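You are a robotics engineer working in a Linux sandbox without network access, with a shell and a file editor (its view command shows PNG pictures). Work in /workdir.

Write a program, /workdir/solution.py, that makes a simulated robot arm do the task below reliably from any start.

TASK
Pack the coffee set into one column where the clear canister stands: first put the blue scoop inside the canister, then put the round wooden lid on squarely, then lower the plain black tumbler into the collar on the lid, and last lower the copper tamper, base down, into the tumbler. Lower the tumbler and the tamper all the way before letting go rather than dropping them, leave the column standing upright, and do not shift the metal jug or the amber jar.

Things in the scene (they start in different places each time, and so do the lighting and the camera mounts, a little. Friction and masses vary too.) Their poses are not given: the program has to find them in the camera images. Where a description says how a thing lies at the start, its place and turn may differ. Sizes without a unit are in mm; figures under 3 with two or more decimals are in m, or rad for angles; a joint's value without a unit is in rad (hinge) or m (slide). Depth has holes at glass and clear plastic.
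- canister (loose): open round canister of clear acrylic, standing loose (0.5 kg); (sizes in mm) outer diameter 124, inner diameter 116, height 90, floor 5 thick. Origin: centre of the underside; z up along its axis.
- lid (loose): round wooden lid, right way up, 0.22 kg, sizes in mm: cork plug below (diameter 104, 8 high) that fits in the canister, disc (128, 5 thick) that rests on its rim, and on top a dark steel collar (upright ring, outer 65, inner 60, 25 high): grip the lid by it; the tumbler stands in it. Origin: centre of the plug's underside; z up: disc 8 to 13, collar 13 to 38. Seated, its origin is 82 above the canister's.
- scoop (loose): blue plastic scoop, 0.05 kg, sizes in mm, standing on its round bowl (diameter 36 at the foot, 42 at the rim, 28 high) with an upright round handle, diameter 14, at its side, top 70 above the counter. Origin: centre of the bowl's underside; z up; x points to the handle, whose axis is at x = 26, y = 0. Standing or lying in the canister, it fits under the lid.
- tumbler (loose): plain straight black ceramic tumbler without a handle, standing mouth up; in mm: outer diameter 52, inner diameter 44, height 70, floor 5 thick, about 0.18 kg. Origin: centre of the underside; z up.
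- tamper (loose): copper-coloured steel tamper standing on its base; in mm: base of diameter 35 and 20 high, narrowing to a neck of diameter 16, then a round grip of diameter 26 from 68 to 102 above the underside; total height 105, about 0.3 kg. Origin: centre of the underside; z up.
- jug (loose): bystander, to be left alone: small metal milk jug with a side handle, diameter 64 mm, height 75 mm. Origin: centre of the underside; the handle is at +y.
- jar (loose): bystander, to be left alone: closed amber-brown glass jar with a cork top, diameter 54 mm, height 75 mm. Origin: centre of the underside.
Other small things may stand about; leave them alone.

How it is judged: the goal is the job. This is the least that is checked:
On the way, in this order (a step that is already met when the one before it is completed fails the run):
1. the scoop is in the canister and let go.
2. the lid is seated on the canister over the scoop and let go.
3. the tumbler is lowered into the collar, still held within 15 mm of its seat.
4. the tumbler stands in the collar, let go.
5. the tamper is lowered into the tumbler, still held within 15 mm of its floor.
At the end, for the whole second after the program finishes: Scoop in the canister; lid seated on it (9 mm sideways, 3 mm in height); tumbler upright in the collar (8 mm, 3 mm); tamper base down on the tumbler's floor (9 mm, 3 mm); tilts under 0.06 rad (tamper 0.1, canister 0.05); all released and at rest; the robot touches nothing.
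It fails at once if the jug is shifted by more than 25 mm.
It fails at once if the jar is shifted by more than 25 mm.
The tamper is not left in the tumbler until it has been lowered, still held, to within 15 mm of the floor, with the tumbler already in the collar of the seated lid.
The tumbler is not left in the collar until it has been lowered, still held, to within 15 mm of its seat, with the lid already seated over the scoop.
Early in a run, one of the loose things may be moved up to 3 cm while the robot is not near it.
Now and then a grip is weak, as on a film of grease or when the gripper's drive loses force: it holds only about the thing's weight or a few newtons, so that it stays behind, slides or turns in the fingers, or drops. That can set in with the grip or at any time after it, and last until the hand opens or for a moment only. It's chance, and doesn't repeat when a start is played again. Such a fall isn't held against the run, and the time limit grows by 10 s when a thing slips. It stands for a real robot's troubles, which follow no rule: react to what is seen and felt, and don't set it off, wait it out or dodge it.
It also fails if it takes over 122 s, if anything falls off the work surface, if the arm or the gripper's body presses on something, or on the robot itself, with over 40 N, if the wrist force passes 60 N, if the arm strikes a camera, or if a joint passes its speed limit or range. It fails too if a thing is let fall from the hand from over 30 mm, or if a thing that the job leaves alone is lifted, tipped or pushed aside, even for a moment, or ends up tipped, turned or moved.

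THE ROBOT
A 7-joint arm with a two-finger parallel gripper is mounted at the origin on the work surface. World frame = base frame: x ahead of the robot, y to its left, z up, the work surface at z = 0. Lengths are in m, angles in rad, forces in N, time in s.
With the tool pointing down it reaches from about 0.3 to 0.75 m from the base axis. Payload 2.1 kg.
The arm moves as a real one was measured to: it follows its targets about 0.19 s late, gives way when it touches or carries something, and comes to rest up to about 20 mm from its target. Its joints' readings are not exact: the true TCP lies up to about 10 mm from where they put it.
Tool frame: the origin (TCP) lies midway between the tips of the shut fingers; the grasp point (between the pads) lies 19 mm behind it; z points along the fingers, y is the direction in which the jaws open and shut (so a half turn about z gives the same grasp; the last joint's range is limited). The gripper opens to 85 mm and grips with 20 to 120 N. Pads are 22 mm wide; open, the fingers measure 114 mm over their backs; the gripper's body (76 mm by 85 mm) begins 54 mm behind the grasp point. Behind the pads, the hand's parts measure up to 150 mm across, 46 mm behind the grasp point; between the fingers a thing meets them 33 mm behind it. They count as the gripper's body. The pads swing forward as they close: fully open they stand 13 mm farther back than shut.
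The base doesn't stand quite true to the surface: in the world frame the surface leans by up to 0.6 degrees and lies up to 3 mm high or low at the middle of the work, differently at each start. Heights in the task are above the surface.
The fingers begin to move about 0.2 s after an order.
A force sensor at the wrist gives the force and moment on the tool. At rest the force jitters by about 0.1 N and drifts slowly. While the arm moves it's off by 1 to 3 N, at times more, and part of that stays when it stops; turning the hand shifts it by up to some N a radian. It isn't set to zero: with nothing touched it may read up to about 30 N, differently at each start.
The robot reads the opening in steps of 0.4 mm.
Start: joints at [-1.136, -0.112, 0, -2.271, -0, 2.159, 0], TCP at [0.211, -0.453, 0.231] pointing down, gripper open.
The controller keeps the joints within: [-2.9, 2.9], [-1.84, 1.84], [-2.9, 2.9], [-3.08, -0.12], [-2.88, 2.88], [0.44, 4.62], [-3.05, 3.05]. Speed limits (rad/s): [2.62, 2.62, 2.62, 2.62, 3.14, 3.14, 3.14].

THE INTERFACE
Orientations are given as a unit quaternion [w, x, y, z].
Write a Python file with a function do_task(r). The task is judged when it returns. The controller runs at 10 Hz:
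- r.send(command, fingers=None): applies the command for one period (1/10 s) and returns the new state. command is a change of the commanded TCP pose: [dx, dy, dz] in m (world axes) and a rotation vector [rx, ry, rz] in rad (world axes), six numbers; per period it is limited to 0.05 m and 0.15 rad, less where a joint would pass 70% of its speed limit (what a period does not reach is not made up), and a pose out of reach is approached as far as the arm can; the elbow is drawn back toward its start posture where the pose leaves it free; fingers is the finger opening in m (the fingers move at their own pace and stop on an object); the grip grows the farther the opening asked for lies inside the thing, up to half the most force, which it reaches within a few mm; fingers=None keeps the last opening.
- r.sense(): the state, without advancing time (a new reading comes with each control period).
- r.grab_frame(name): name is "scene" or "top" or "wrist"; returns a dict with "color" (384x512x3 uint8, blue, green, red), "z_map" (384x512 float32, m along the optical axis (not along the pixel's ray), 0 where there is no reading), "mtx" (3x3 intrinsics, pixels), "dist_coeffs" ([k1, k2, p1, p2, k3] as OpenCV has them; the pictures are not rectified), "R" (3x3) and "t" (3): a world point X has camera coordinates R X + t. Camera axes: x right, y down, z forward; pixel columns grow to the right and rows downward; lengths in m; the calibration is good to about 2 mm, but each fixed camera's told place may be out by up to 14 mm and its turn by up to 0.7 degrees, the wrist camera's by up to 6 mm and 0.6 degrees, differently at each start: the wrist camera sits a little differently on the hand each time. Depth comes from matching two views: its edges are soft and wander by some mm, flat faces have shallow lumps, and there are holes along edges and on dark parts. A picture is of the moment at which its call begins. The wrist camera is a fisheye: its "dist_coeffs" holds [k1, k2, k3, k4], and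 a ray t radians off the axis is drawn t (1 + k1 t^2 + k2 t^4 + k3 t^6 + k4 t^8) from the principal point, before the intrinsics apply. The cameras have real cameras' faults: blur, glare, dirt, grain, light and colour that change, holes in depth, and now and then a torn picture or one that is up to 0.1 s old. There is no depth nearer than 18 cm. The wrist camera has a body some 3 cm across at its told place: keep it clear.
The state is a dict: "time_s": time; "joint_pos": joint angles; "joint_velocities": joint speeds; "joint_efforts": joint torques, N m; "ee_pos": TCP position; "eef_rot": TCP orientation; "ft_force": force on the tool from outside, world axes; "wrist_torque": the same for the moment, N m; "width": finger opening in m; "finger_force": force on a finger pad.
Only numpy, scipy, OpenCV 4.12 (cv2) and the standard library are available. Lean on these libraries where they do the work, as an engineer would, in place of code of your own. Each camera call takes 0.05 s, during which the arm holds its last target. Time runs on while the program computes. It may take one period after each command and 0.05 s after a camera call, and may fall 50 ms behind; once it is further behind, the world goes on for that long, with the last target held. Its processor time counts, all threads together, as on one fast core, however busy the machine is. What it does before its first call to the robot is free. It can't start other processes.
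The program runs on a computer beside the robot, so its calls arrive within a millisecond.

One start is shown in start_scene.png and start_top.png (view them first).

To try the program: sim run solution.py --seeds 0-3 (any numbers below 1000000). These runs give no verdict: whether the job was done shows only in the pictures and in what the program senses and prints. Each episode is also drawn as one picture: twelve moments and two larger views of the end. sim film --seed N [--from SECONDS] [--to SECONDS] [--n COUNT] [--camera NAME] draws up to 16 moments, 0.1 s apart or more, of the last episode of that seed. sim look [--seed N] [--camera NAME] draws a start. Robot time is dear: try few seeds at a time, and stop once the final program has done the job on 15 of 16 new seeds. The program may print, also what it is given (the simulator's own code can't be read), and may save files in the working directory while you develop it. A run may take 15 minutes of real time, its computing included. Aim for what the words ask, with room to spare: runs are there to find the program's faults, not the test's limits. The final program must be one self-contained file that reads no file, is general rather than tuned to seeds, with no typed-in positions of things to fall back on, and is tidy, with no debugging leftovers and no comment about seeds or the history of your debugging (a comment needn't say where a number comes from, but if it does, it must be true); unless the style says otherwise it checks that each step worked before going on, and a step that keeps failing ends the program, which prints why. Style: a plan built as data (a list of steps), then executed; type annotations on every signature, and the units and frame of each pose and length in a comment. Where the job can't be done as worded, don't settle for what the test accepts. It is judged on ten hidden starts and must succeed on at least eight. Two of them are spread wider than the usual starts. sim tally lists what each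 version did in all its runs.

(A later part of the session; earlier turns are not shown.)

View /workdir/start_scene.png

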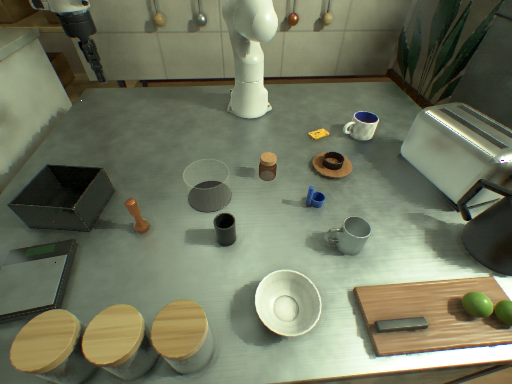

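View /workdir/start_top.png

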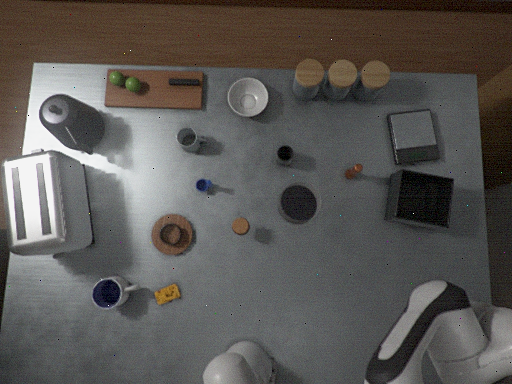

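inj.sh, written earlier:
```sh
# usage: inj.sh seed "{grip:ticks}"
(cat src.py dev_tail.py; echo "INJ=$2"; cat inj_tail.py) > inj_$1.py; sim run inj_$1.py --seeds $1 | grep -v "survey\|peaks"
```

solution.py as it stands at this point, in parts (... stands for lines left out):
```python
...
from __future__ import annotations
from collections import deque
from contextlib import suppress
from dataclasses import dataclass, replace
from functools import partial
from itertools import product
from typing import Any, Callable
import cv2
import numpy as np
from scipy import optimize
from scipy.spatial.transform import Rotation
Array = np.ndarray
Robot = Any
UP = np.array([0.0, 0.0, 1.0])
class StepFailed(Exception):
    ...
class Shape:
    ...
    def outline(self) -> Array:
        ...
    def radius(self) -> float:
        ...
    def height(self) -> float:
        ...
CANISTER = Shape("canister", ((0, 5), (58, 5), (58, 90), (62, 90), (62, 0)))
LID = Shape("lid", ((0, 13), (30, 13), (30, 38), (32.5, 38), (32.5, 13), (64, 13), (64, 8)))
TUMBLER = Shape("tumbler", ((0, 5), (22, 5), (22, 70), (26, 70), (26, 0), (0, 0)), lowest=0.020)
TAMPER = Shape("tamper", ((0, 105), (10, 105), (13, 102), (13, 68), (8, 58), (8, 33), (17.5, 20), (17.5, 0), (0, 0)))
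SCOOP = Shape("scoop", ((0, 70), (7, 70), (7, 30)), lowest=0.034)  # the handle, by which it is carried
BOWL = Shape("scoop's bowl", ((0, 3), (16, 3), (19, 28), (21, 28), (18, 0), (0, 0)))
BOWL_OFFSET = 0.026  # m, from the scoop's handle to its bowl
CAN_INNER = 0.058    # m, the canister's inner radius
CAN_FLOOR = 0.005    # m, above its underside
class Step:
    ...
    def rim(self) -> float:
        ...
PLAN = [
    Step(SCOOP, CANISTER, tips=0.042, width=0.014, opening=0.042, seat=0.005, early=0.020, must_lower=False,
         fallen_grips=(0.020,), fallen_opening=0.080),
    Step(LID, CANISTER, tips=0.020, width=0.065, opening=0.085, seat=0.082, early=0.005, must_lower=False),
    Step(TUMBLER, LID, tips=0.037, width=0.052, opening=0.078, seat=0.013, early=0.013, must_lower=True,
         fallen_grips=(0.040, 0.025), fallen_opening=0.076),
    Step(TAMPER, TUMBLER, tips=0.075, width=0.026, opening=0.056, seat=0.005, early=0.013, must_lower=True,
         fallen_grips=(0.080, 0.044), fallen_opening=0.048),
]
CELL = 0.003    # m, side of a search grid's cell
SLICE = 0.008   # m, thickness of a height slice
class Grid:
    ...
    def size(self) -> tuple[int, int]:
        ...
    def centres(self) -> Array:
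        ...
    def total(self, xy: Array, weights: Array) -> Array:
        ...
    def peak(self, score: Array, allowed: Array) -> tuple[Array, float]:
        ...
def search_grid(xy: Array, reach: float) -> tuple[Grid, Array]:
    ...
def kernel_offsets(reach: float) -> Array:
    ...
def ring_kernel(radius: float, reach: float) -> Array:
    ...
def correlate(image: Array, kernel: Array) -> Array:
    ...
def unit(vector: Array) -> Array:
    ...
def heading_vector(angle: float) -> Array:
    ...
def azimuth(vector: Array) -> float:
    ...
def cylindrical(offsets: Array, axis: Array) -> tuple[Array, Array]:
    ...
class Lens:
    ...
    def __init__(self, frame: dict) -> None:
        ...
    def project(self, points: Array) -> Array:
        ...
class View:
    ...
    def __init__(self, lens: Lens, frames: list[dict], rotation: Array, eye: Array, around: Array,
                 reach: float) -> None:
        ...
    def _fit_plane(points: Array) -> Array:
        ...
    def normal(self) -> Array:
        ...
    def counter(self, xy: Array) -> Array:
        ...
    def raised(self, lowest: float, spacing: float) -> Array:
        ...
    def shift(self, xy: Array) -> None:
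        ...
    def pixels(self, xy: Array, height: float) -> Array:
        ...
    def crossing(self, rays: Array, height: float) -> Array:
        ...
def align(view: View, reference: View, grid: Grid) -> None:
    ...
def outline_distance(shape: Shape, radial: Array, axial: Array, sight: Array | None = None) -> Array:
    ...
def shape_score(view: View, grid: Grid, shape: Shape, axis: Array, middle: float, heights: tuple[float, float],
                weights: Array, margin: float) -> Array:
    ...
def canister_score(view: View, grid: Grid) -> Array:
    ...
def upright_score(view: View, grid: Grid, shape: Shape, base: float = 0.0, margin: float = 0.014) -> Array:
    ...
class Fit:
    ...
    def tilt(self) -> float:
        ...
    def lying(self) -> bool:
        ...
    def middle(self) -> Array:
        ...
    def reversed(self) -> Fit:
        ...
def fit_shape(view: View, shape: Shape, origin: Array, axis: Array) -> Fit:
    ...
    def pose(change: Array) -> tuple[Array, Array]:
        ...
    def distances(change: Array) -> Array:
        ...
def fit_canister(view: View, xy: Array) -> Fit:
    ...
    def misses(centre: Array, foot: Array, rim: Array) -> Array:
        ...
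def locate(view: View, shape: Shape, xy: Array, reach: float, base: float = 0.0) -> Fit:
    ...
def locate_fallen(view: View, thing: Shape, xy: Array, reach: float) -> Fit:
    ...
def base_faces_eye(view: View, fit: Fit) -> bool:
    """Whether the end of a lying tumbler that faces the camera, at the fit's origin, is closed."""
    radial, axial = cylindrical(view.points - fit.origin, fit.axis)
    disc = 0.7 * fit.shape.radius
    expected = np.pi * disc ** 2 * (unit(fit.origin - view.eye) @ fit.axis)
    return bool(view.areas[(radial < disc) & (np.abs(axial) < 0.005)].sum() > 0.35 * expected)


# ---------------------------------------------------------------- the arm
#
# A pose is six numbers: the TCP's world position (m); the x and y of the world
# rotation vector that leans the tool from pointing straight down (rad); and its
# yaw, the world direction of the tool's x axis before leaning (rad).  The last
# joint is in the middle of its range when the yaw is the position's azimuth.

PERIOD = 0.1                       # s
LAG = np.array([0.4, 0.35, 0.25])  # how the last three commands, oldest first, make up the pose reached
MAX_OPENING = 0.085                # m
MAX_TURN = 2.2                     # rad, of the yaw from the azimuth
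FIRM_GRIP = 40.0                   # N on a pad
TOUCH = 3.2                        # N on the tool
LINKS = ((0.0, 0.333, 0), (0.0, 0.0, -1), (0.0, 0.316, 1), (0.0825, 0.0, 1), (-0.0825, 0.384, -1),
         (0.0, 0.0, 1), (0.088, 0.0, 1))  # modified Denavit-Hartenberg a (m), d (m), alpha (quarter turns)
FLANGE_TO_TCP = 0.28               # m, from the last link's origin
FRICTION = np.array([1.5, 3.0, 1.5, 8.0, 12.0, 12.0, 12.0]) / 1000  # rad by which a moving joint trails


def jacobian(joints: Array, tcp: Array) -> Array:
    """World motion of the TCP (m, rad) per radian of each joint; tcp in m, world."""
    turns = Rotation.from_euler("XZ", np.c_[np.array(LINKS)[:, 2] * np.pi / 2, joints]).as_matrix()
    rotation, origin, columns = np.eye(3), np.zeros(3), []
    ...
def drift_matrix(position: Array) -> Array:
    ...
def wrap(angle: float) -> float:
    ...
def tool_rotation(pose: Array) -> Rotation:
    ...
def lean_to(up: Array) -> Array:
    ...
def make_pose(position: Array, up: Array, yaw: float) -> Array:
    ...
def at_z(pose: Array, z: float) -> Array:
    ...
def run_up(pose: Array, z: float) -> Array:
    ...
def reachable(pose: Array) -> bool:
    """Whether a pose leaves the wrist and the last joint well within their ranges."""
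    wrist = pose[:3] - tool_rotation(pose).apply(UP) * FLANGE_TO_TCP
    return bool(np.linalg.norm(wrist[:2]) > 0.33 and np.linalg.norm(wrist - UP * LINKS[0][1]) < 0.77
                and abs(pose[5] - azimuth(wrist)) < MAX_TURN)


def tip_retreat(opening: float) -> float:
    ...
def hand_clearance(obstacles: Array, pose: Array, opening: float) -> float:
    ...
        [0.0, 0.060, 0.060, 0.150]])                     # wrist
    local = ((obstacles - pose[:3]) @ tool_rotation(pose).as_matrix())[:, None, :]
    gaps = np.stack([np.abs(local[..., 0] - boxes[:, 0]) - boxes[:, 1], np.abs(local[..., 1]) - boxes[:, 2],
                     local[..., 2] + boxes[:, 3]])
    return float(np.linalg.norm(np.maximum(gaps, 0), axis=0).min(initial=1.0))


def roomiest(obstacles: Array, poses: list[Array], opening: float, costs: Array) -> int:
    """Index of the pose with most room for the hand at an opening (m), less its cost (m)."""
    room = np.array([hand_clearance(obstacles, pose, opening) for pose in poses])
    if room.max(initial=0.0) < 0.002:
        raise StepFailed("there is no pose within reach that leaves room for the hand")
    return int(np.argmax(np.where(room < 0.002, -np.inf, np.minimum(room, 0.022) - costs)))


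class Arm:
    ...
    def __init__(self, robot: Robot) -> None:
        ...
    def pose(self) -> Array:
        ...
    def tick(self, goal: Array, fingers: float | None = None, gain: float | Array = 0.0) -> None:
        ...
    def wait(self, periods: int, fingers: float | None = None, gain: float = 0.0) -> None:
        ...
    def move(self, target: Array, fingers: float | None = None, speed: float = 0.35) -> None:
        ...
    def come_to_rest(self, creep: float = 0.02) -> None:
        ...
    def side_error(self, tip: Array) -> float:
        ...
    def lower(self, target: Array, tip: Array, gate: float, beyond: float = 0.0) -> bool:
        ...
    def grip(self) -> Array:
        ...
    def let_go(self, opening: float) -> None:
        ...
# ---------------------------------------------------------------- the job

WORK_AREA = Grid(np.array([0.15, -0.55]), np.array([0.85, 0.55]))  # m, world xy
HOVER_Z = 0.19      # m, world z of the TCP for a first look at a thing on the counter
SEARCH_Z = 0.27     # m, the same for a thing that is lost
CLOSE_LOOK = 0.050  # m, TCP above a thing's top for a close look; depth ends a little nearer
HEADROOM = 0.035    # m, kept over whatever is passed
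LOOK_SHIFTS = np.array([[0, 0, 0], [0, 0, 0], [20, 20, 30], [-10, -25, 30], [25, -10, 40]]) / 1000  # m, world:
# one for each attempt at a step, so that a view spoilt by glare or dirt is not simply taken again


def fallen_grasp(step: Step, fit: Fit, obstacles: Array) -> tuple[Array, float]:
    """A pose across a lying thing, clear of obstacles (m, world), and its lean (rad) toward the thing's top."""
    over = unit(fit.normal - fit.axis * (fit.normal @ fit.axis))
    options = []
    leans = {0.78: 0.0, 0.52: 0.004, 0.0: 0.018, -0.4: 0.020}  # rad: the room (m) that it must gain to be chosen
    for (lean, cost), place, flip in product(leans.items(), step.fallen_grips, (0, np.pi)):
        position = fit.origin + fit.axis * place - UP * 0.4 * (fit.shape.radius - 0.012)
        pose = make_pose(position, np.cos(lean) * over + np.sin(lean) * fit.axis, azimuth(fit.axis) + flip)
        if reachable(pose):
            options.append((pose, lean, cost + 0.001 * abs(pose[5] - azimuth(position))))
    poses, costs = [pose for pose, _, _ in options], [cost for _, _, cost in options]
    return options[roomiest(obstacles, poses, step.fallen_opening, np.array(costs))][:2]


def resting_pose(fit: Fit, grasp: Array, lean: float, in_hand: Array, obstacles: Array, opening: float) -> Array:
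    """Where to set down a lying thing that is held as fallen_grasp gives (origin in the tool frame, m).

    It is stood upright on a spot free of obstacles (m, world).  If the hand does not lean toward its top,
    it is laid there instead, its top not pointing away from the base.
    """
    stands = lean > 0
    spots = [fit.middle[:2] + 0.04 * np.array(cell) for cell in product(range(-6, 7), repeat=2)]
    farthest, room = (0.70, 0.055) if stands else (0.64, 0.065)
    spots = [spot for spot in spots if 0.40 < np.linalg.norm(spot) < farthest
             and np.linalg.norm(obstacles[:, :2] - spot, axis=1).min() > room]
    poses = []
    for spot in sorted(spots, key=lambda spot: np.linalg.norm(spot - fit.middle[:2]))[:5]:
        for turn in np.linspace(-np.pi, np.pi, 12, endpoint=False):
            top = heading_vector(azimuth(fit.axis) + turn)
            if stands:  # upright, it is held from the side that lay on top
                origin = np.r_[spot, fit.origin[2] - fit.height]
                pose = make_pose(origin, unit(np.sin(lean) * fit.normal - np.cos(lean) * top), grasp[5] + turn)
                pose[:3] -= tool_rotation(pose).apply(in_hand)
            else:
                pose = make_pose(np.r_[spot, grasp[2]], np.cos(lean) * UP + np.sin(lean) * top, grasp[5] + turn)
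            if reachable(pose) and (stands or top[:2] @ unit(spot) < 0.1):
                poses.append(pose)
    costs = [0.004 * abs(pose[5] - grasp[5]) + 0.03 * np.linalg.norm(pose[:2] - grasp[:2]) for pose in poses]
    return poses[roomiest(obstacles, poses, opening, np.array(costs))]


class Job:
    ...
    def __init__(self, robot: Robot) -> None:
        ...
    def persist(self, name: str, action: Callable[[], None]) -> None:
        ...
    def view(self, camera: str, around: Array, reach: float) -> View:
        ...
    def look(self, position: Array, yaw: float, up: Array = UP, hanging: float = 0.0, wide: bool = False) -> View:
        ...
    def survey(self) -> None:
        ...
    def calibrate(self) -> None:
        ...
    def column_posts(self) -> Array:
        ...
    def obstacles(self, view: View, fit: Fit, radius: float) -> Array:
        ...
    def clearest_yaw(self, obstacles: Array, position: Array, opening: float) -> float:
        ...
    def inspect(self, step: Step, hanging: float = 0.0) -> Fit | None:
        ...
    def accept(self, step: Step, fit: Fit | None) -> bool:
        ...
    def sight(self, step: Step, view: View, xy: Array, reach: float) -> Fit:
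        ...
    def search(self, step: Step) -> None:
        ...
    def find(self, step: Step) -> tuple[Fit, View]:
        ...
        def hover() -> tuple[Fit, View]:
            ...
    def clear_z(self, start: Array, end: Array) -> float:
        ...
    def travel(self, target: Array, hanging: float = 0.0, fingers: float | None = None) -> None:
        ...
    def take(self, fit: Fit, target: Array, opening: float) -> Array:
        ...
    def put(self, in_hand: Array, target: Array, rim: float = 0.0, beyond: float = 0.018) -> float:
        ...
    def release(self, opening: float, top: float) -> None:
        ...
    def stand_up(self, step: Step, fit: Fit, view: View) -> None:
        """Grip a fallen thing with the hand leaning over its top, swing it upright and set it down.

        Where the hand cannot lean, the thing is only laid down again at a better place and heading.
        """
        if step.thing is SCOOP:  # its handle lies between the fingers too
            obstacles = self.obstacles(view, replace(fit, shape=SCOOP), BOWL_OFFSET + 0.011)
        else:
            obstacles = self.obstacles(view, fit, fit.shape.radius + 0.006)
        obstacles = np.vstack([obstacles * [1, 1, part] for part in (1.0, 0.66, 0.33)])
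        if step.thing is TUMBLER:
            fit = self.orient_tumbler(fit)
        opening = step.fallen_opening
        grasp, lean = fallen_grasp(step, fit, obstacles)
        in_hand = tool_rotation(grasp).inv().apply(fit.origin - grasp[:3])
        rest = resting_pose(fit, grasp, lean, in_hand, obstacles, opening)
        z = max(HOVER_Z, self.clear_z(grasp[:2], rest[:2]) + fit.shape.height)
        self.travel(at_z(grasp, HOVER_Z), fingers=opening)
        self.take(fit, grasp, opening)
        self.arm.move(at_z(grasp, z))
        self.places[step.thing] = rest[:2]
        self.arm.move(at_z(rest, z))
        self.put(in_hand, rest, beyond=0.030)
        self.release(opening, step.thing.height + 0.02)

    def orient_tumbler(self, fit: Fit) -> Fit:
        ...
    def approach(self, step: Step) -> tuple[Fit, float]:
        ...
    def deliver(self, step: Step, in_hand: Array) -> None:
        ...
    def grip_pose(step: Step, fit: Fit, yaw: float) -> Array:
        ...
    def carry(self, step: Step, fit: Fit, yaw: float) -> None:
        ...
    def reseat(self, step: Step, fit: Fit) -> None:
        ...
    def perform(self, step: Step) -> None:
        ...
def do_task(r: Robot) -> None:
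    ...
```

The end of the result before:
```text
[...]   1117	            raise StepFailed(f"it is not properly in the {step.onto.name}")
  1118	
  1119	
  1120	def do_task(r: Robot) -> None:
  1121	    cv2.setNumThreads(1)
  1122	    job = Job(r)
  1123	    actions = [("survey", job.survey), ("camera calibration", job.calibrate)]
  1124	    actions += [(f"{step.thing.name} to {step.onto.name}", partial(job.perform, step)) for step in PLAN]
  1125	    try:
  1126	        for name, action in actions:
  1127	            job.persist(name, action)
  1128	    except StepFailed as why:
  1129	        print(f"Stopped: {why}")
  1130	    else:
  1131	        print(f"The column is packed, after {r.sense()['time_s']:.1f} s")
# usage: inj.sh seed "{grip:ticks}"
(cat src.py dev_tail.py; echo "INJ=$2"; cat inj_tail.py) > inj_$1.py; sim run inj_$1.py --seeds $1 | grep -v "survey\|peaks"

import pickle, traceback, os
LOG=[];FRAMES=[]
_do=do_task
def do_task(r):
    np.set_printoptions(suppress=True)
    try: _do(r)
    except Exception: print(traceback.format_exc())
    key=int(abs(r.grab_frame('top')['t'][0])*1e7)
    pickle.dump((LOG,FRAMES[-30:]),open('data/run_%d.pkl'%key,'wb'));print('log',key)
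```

```bash
cd /workdir && sed -n 830,893p src.py; echo ------; sed -n 284,365p src.py
```

```text
            # Unknowns: mount turn (2), mount shift (2), drift (2), true normal (3), true origin (3).
            rows += [np.c_[np.cross(axes.T, fit.normal).T, np.zeros((3, 4)), -np.eye(3), np.zeros((3, 3))],
                     np.c_[np.cross(axes.T, fit.origin - tcp).T, axes, drift_matrix(tcp), np.zeros((3, 3)), -np.eye(3)]]
            values += [-fit.normal, -fit.origin]
        design, values = np.vstack(rows), np.concatenate(values)
        solution = np.linalg.lstsq(design, values, rcond=None)[0]
        misfit = np.abs(design @ solution - values).reshape(-1, 2, 3)[:, 1, :2].max()  # m, of the origins
        print("   calib", (solution[:6] * 1e3).round(1), round(misfit * 1e3, 2))  # DEBUG
        if misfit > 0.0015 or np.linalg.norm(solution[2:4]) > 0.012 or np.linalg.norm(solution[4:6]) > 0.06:
            raise StepFailed("the views of the lid disagree")
        self.mount_turn[:2], self.mount_shift[:2], self.arm.drift = solution[:6].reshape(3, 2)

    def column_posts(self) -> Array:
        """World xy and height (m) of points round the top of each part of the column."""
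        tops = [(CANISTER.radius, CANISTER.height)]
        tops += [(shape.outline[np.argmax(shape.outline[:, 1]), 0] + 0.004, fit.height + shape.height)
                 for shape, fit in self.column.items()]
        circle = np.array([heading_vector(angle) for angle in np.linspace(0, 2 * np.pi, 48)])
        return np.vstack([np.r_[self.places[CANISTER], height] + radius * circle for radius, height in tops])

    def obstacles(self, view: View, fit: Fit, radius: float) -> Array:
        """World points (m) that the hand must avoid near a thing, less those within radius (m) of its axis."""
        known = np.vstack([self.skyline[self.skyline[:, 2] > 0.14], self.column_posts()])
        tops = np.vstack([view.raised(0.010, 0.005), known])
        tops = tops[np.linalg.norm(tops[:, :2] - fit.origin[:2], axis=1) < 0.28]
        tops[:, 2] += view.counter(tops[:, :2])
        radial, axial = cylindrical(tops - fit.middle, fit.axis)
        own = (radial < radius) & ((np.abs(axial) < fit.shape.height / 2 + 0.006) | (not fit.lying))
        return tops[~own]

    def clearest_yaw(self, obstacles: Array, position: Array, opening: float) -> float:
        """The yaw (rad) with most room for the upright hand at a TCP world position (m) and opening (m)."""
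        turns = np.linspace(-MAX_TURN, MAX_TURN, 45)
        poses = [make_pose(position, UP, azimuth(position) + turn) for turn in turns]
        near = obstacles[np.linalg.norm(obstacles[:, :2] - position[:2], axis=1) < 0.13]
        return float(poses[roomiest(near, poses, opening, 0.003 * np.abs(turns))][5])

    def inspect(self, step: Step, hanging: float = 0.0) -> Fit | None:
        """Look at the column: returns the step's thing if it is there, and else measures the column's top anew.

        For a scoop in the canister, the canister is returned.  hanging is as for travel.
        """
        xy = self.places[CANISTER]
        if step.thing is SCOOP:
            z = self.clear_z(xy, xy) + max(hanging, 0.025)
            view = self.look(np.r_[xy + unit(xy) * (0.04 if hanging else 0.015), z], azimuth(xy), hanging=hanging)
            fit = self.column[CANISTER] = locate(view, CANISTER, xy, 0.08)
            self.places[CANISTER] = fit.origin[:2]
            self.column_yaw = self.clearest_yaw(self.obstacles(view, fit, CANISTER.radius + 0.008),
                                                fit.origin + UP * step.tips, step.opening)
            inside = np.linalg.norm(view.points[:, :2] - fit.origin[:2], axis=1) < CAN_INNER
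            filled = view.areas[inside & (view.heights > 0.012) & (view.heights < 0.082)].sum()
            print("   scoop area", filled * 1e6)  # DEBUG
            return fit if filled > 3e-4 else None
        below = self.column[step.onto]
        view = self.look(below.origin + UP * (step.seat + step.thing.height + CLOSE_LOOK), self.column_yaw,
                         below.normal)
        with suppress(StepFailed):
            showing = replace(step.thing, lowest=step.rim + 0.002)
            return locate(view, showing, below.origin[:2], 0.05, below.height + step.seat)
        self.column[step.onto] = locate(view, below.shape, below.origin[:2], 0.06, below.height)
        self.places[CANISTER] = self.column[step.onto].origin[:2]
        return None

------
        distance += 0.002 * (sight @ np.stack([-edge[:, 1], edge[:, 0]]) <= 0)
    return distance.min(axis=-1)


def shape_score(view: View, grid: Grid, shape: Shape, axis: Array, middle: float, heights: tuple[float, float],
                weights: Array, margin: float) -> Array:
    """For each cell, the weight of the points on the shape less that of the others within margin (m) of it.

    The shape has its middle over the cell at height middle (m) and its axis along a world unit
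    vector; only points between two heights (m) count.
    """
    offsets = kernel_offsets(max(shape.radius, shape.height / 2) + margin)
    used = (view.heights > heights[0]) & (weights > 0)
    xy, levels, weights = view.points[used, :2], view.heights[used], weights[used]
    score = np.zeros(grid.size, np.float32)
    for low in np.arange(*heights, SLICE):
        rises = np.broadcast_to(low - middle + SLICE * np.array([0.25, 0.75]), (*offsets.shape[:2], 2))
        radial, axial = cylindrical(np.stack([np.dstack([offsets, rises[..., k]]) for k in (0, 1)]), axis)
        gap = outline_distance(shape, radial, axial + shape.height / 2).min(axis=0)
        kernel = np.clip((0.005 - gap) / 0.003, -1, 1) * (radial[0] < shape.radius + margin)
        inside = (levels >= low) & (levels < low + SLICE)
        score += correlate(grid.total(xy[inside], weights[inside]), kernel)
    return score


def canister_score(view: View, grid: Grid) -> Array:
    """Share of a canister's wall that falls in depth holes, less that share of a ring round it."""
    wall, halo = (ring_kernel(CANISTER.radius + out, CANISTER.radius + 0.022) for out in (-0.002, 0.015))
    heights = np.linspace(CAN_FLOOR, CANISTER.height - 0.005, 5)
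    holes = sum(cv2.remap(view.holes.astype(np.float32), view.pixels(grid.centres(), height), None, cv2.INTER_LINEAR)
                for height in heights)
    return correlate(holes / len(heights), wall / wall.sum() - halo / halo.sum())


def upright_score(view: View, grid: Grid, shape: Shape, base: float = 0.0, margin: float = 0.014) -> Array:
    """How well a thing with its origin at height base (m) explains what is seen at each cell; about 1 at best."""
    if shape is CANISTER:
        return canister_score(view, grid)
    area = max(np.pi * shape.radius ** 2, shape.radius * (shape.height - shape.lowest))
    score = shape_score(view, grid, shape, UP, base + shape.height / 2,
                        (base + shape.lowest, base + shape.height + 0.03), view.areas / area, margin)
    if shape is SCOOP:
        beside = ring_kernel(BOWL_OFFSET, BOWL_OFFSET + CELL).astype(np.uint8)
        score = np.minimum(score, 2 * cv2.dilate(upright_score(view, grid, BOWL, base, margin=0.003), beside))
    return score


@dataclass
class Fit:
    """Where a thing was seen."""
    shape: Shape
    origin: Array   # m, world
    axis: Array     # unit vector, world
    normal: Array   # the counter's unit normal in the same view, world
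    height: float   # m, of the origin above the counter
    support: float  # share of the nearby points that lie on the model

    @property
    def tilt(self) -> float:
        """rad, from the counter's normal."""
        return float(np.arccos(np.clip(self.axis @ self.normal, -1, 1)))

    @property
    def lying(self) -> bool:
        return self.tilt > 0.5

    @property
    def middle(self) -> Array:
        """m, world."""
        return self.origin + self.axis * self.shape.height / 2

    def reversed(self) -> Fit:
        """The same place, end for end."""
        return replace(self, origin=2 * self.middle - self.origin, axis=-self.axis)


def fit_shape(view: View, shape: Shape, origin: Array, axis: Array) -> Fit:
    """Refine a shape's pose (origin in m and unit axis, world) on the points near it."""
    sideways = np.linalg.svd(axis[None])[2][1:]

    def pose(change: Array) -> tuple[Array, Array]:
        turned = unit(axis + change[3:] @ sideways / 0.05)
```

```bash
cd /workdir && python3 - <<'E'
s=open('src.py').read()
def rep(a,b):
    global s
    assert s.count(a)==1,(a,s.count(a))
    s=s.replace(a,b)
rep("fit.shape.height / 2 + 0.006) | (not fit.lying))","fit.shape.height / 2 + 0.014) | (not fit.lying))")
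rep('''FLANGE_TO_TCP = 0.28               # m, from the last link's origin
''','''WRIST_TO_TCP = 0.28                # m, along the tool from the last link's origin
CAMERA = np.array([-0.075, -0.012, -0.143])  # m, tool frame: the wrist camera
''')
rep('''    """Whether a pose leaves the wrist and the last joint well within their ranges."""
    wrist = pose[:3] - tool_rotation(pose).apply(UP) * FLANGE_TO_TCP
    return bool(np.linalg.norm(wrist[:2]) > 0.33 and np.linalg.norm(wrist - UP * LINKS[0][1]) < 0.77
                and abs(pose[5] - azimuth(wrist)) < MAX_TURN)
''','''    """Whether a pose leaves the wrist and the last joint well within their ranges, and the camera off the counter."""
    wrist, camera = pose[:3] + tool_rotation(pose).apply([-UP * WRIST_TO_TCP, CAMERA])
    return bool(np.linalg.norm(wrist[:2]) > 0.33 and np.linalg.norm(wrist - UP * LINKS[0][1]) < 0.77
                and abs(pose[5] - azimuth(wrist)) < MAX_TURN and camera[2] > 0.05)
''')
rep('''def roomiest(obstacles: Array, poses: list[Array], opening: float, costs: Array) -> int:
    """Index of the pose with most room for the hand at an opening (m), less its cost (m)."""
''','''def rank_by_room(obstacles: Array, poses: list[Array], opening: float, costs: Array) -> list[int]:
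    """Indices of the poses that leave room for the hand at an opening (m), best first by room less cost (m)."""
''')
rep('''    return int(np.argmax(np.where(room < 0.002, -np.inf, np.minimum(room, 0.022) - costs)))
''','''    return [index for index in np.argsort(costs - np.minimum(room, 0.022)) if room[index] >= 0.002]
''')
rep('''LOOK_SHIFTS = np.array([[0, 0, 0], [0, 0, 0], [20, 20, 30], [-10, -25, 30], [25, -10, 40]]) / 1000  # m, world:
# one for each attempt at a step, so that a view spoilt by glare or dirt is not simply taken again
''','''# m, world: a shift of the viewpoint for each attempt at a step, to get round a view spoilt by glare or dirt
LOOK_SHIFTS = np.array([[0, 0, 0], [0, 0, 0], [20, 20, 30], [-10, -25, 30], [25, -10, 40]]) / 1000
''')
rep('''def fallen_grasp(step: Step, fit: Fit, obstacles: Array) -> tuple[Array, float]:
    """A pose across a lying thing, clear of obstacles (m, world), and its lean (rad) toward the thing's top."""
''','''def fallen_grasps(step: Step, fit: Fit, obstacles: Array) -> list[tuple[Array, float]]:
    """Poses across a lying thing, clear of obstacles (m, world), best first, with their leans (rad) toward its top."""
''')
rep("    return options[roomiest(obstacles, poses, step.fallen_opening, np.array(costs))][:2]",
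    "    return [options[index][:2] for index in rank_by_room(obstacles, poses, step.fallen_opening, np.array(costs))]")
rep("that is held as fallen_grasp gives","that is held as fallen_grasps gives")
rep("    return poses[roomiest(obstacles, poses, opening, np.array(costs))]\n",'''    return poses[rank_by_room(obstacles, poses, opening, np.array(costs))[0]]


def righting_poses(step: Step, fit: Fit, obstacles: Array) -> tuple[Array, Array, Array]:
    """For a lying thing among obstacles (m, world): the pose at which to grip it, its origin in the tool
    frame (m) when so held, and the pose at which to set it down."""
    for grasp, lean in fallen_grasps(step, fit, obstacles):
        in_hand = tool_rotation(grasp).inv().apply(fit.origin - grasp[:3])
        with suppress(StepFailed):
            return grasp, in_hand, resting_pose(fit, grasp, lean, in_hand, obstacles, step.fallen_opening)
    raise StepFailed(f"there is no room to set the {step.thing.name} down")
''')
rep("poses[roomiest(near, poses, opening, 0.003 * np.abs(turns))][5]","poses[rank_by_room(near, poses, opening, 0.003 * np.abs(turns))[0]][5]")
rep('''        grasp, lean = fallen_grasp(step, fit, obstacles)
        in_hand = tool_rotation(grasp).inv().apply(fit.origin - grasp[:3])
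        rest = resting_pose(fit, grasp, lean, in_hand, obstacles, opening)
''','''        grasp, in_hand, rest = righting_poses(step, fit, obstacles)
''')
open('src.py','w').write(s)
E
grep -n "roomiest\|FLANGE" src.py; grep -v "# DEBUG" src.py > solution.py; python3 -m pyflakes solution.py; awk 'length>120' solution.py; bash inj.sh 16 "{1:12}"
```

```text
seed 16: ran (127.36 s, 1.66 s of it while the program computed)
  printed:
       see lid 0.91 [396.8 274.1   9.5] h -0.1 tilt 0.001 sup 0.94 [-0.0228  0.0064]
       see lid 0.81 [394.  276.    9.3] h -0.1 tilt 0.001 sup 0.98 [-0.0217  0.0026]
       see lid 0.77 [394.4 279.1   9.3] h -0.2 tilt 0.000 sup 0.99 [-0.0193 -0.0017]
       see lid 0.82 [392.3 281.    9.2] h -0.2 tilt 0.001 sup 0.98 [-0.0148 -0.0009]
       calib [-1.9 -4.9 -2.1 -1.  -7.8 28.4] 0.23
       see scoop 0.88 [ 719.5 -186.7   12.1] h -0.1 tilt 0.013 sup 0.95 [-0.01    0.0245]
       room 17 of 45
       see scoop 0.85 [ 720.5 -186.7   12.2] h -0.1 tilt 0.008 sup 0.98 [-0.0113  0.0238]
       grip 20.9 s w 11.8 f 58.4 [ 0.7 -0.2 41.8]
       INJECT 21.425
    22.2 s, scoop to canister: it slipped out of the fingers
       see scoop 0.43 [ 752.1 -207.1   19.1] h 6.4 tilt 0.686 sup 0.36 [-0.0107  0.0243]
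       fallen scoop 1.01 [(array([ 776., -206.,   34.]), array([ 0.86,  0.25, -0.45]), 0.66), (array([ 778., -201.,   32.]), array([ 0.41, -0.91,  0.12]), 0.78), (array([ 778., -201.,   32.]), array([ 0.4 , -0.91,  0.12]), 0.81)]
    The scoop has toppled; standing it up
       room 52 of 2
       room 151 of 11
       stand [ 0.78 -0.21  0.03 -0.47 -0.21 -1.15] [ 0.54 -0.28  0.03 -0.32  0.24 -2.2 ]
       grip 29.4 s w 37.2 f 59.7 [-16.3  -0.9 -10.4]
       put 35.4 s short -1.0 side 1.8
       see scoop 0.37 [ 562.7 -232.6   32.5] h 21.6 tilt 1.328 sup 0.73 [-0.0069  0.0235]
       fallen scoop 0.95 [(array([ 544., -275.,   31.]), array([-0.61, -0.79,  0.11]), 0.72), (array([ 544., -275.,   31.]), array([-0.61, -0.79,  0.11]), 0.71), (array([ 545., -273.,   31.]), array([-0.61, -0.78,  0.11]), 0.73)]
    The scoop has toppled; standing it up
       room 67 of 8
       room 0 of 0
       room 32 of 38
       stand [ 0.54 -0.28  0.03  0.52 -0.42 -2.23] [ 0.54 -0.32  0.03 -0.64  0.48 -2.23]
       grip 45.7 s w 36.9 f 59.7 [-15.4   3.3  11.9]
       put 52.7 s short -3.3 side 0.5
       see scoop 0.75 [ 514.7 -314.1   11.7] h -0.2 tilt 0.016 sup 0.95 [-0.0058  0.0243]
       room 16 of 45
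       see scoop 0.56 [ 514.2 -315.2   11.8] h -0.4 tilt 0.013 sup 0.96 [-0.0043  0.0235]
       grip 60.6 s w 11.8 f 58.6 [ 0.4 -1.1 42. ]
       see canister 0.46 [ 384.4 -298.3   10.7] h 0.0 tilt 0.000 sup 0.78 [-0.0036  0.0232]
       room 28 of 45
       scoop area 0.0
       put 66.9 s short 7.1 side 2.3
       see canister 0.43 [ 385.4 -297.9   11.5] h 0.0 tilt 0.000 sup 0.78 [-0.0057  0.0226]
       room 1000 of 45
       scoop area 939.0105020268049
       see lid 0.89 [392.  278.    8.9] h -0.1 tilt 0.000 sup 0.97 [-0.0175  0.0047]
       room 1000 of 45
       see lid 0.78 [392.2 277.4   8.6] h -0.2 tilt 0.000 sup 0.98 [-0.0164  0.0018]
    79.8 s, lid to canister: the grip is weak
       see lid 0.88 [392.1 278.8   8.9] h -0.1 tilt 0.001 sup 0.97 [-0.0173  0.0034]
       room 1000 of 45
       see lid 0.78 [392.5 277.7   8.8] h -0.2 tilt 0.001 sup 0.99 [-0.0166  0.0012]
       grip 84.9 s w 61.9 f 69.5 [-0.8 -0.2 14.7]
       put 89.7 s short 0.2 side 0.4
       see lid 0.79 [ 385.7 -295.5   93.4] h 81.9 tilt 0.001 sup 0.99 [-0.005   0.0219]
       placed off [ 0.7  0.6 -0.1]
       see tumbler 0.83 [638.1 264.3   9.5] h -0.4 tilt 0.005 sup 0.97 [-0.0198  0.0103]
       room 1000 of 45
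       see tumbler 0.74 [638.  263.8   9.6] h -0.3 tilt 0.004 sup 0.98 [-0.0197  0.0099]
       grip 102.2 s w 51.2 f 62.6 [ 0.4 -0.5 33.1]
       put 107.8 s short 0.2 side 0.8
       see tumbler 0.64 [ 386.8 -295.3  106.3] h 94.7 tilt 0.001 sup 0.98 [-0.0045  0.0226]
       placed off [ 1.2 -0.1 -0.1]
       see tamper 0.72 [443.9 -62.2  10.1] h -0.2 tilt 0.006 sup 0.98 [-0.0115  0.0174]
       room 96 of 45
       see tamper 0.62 [443.9 -61.8  10.1] h -0.1 tilt 0.005 sup 0.98 [-0.0123  0.0161]
       grip 118.1 s w 24.0 f 58.9 [ 0.2 -0.2 74.3]
       put 124.1 s short 0.7 side 1.2
       see tamper 0.65 [ 389.2 -294.   111.6] h 100.0 tilt 0.008 sup 0.99 [-0.0042  0.023 ]
       placed off [2.4 1.2 0.3]
    The column is packed, after 125.9 s
    log 12395
seed 16 drawn, picture: /workdir/pics/film_51_16.png
1 run
```

View /workdir/pics/film_51_16.png

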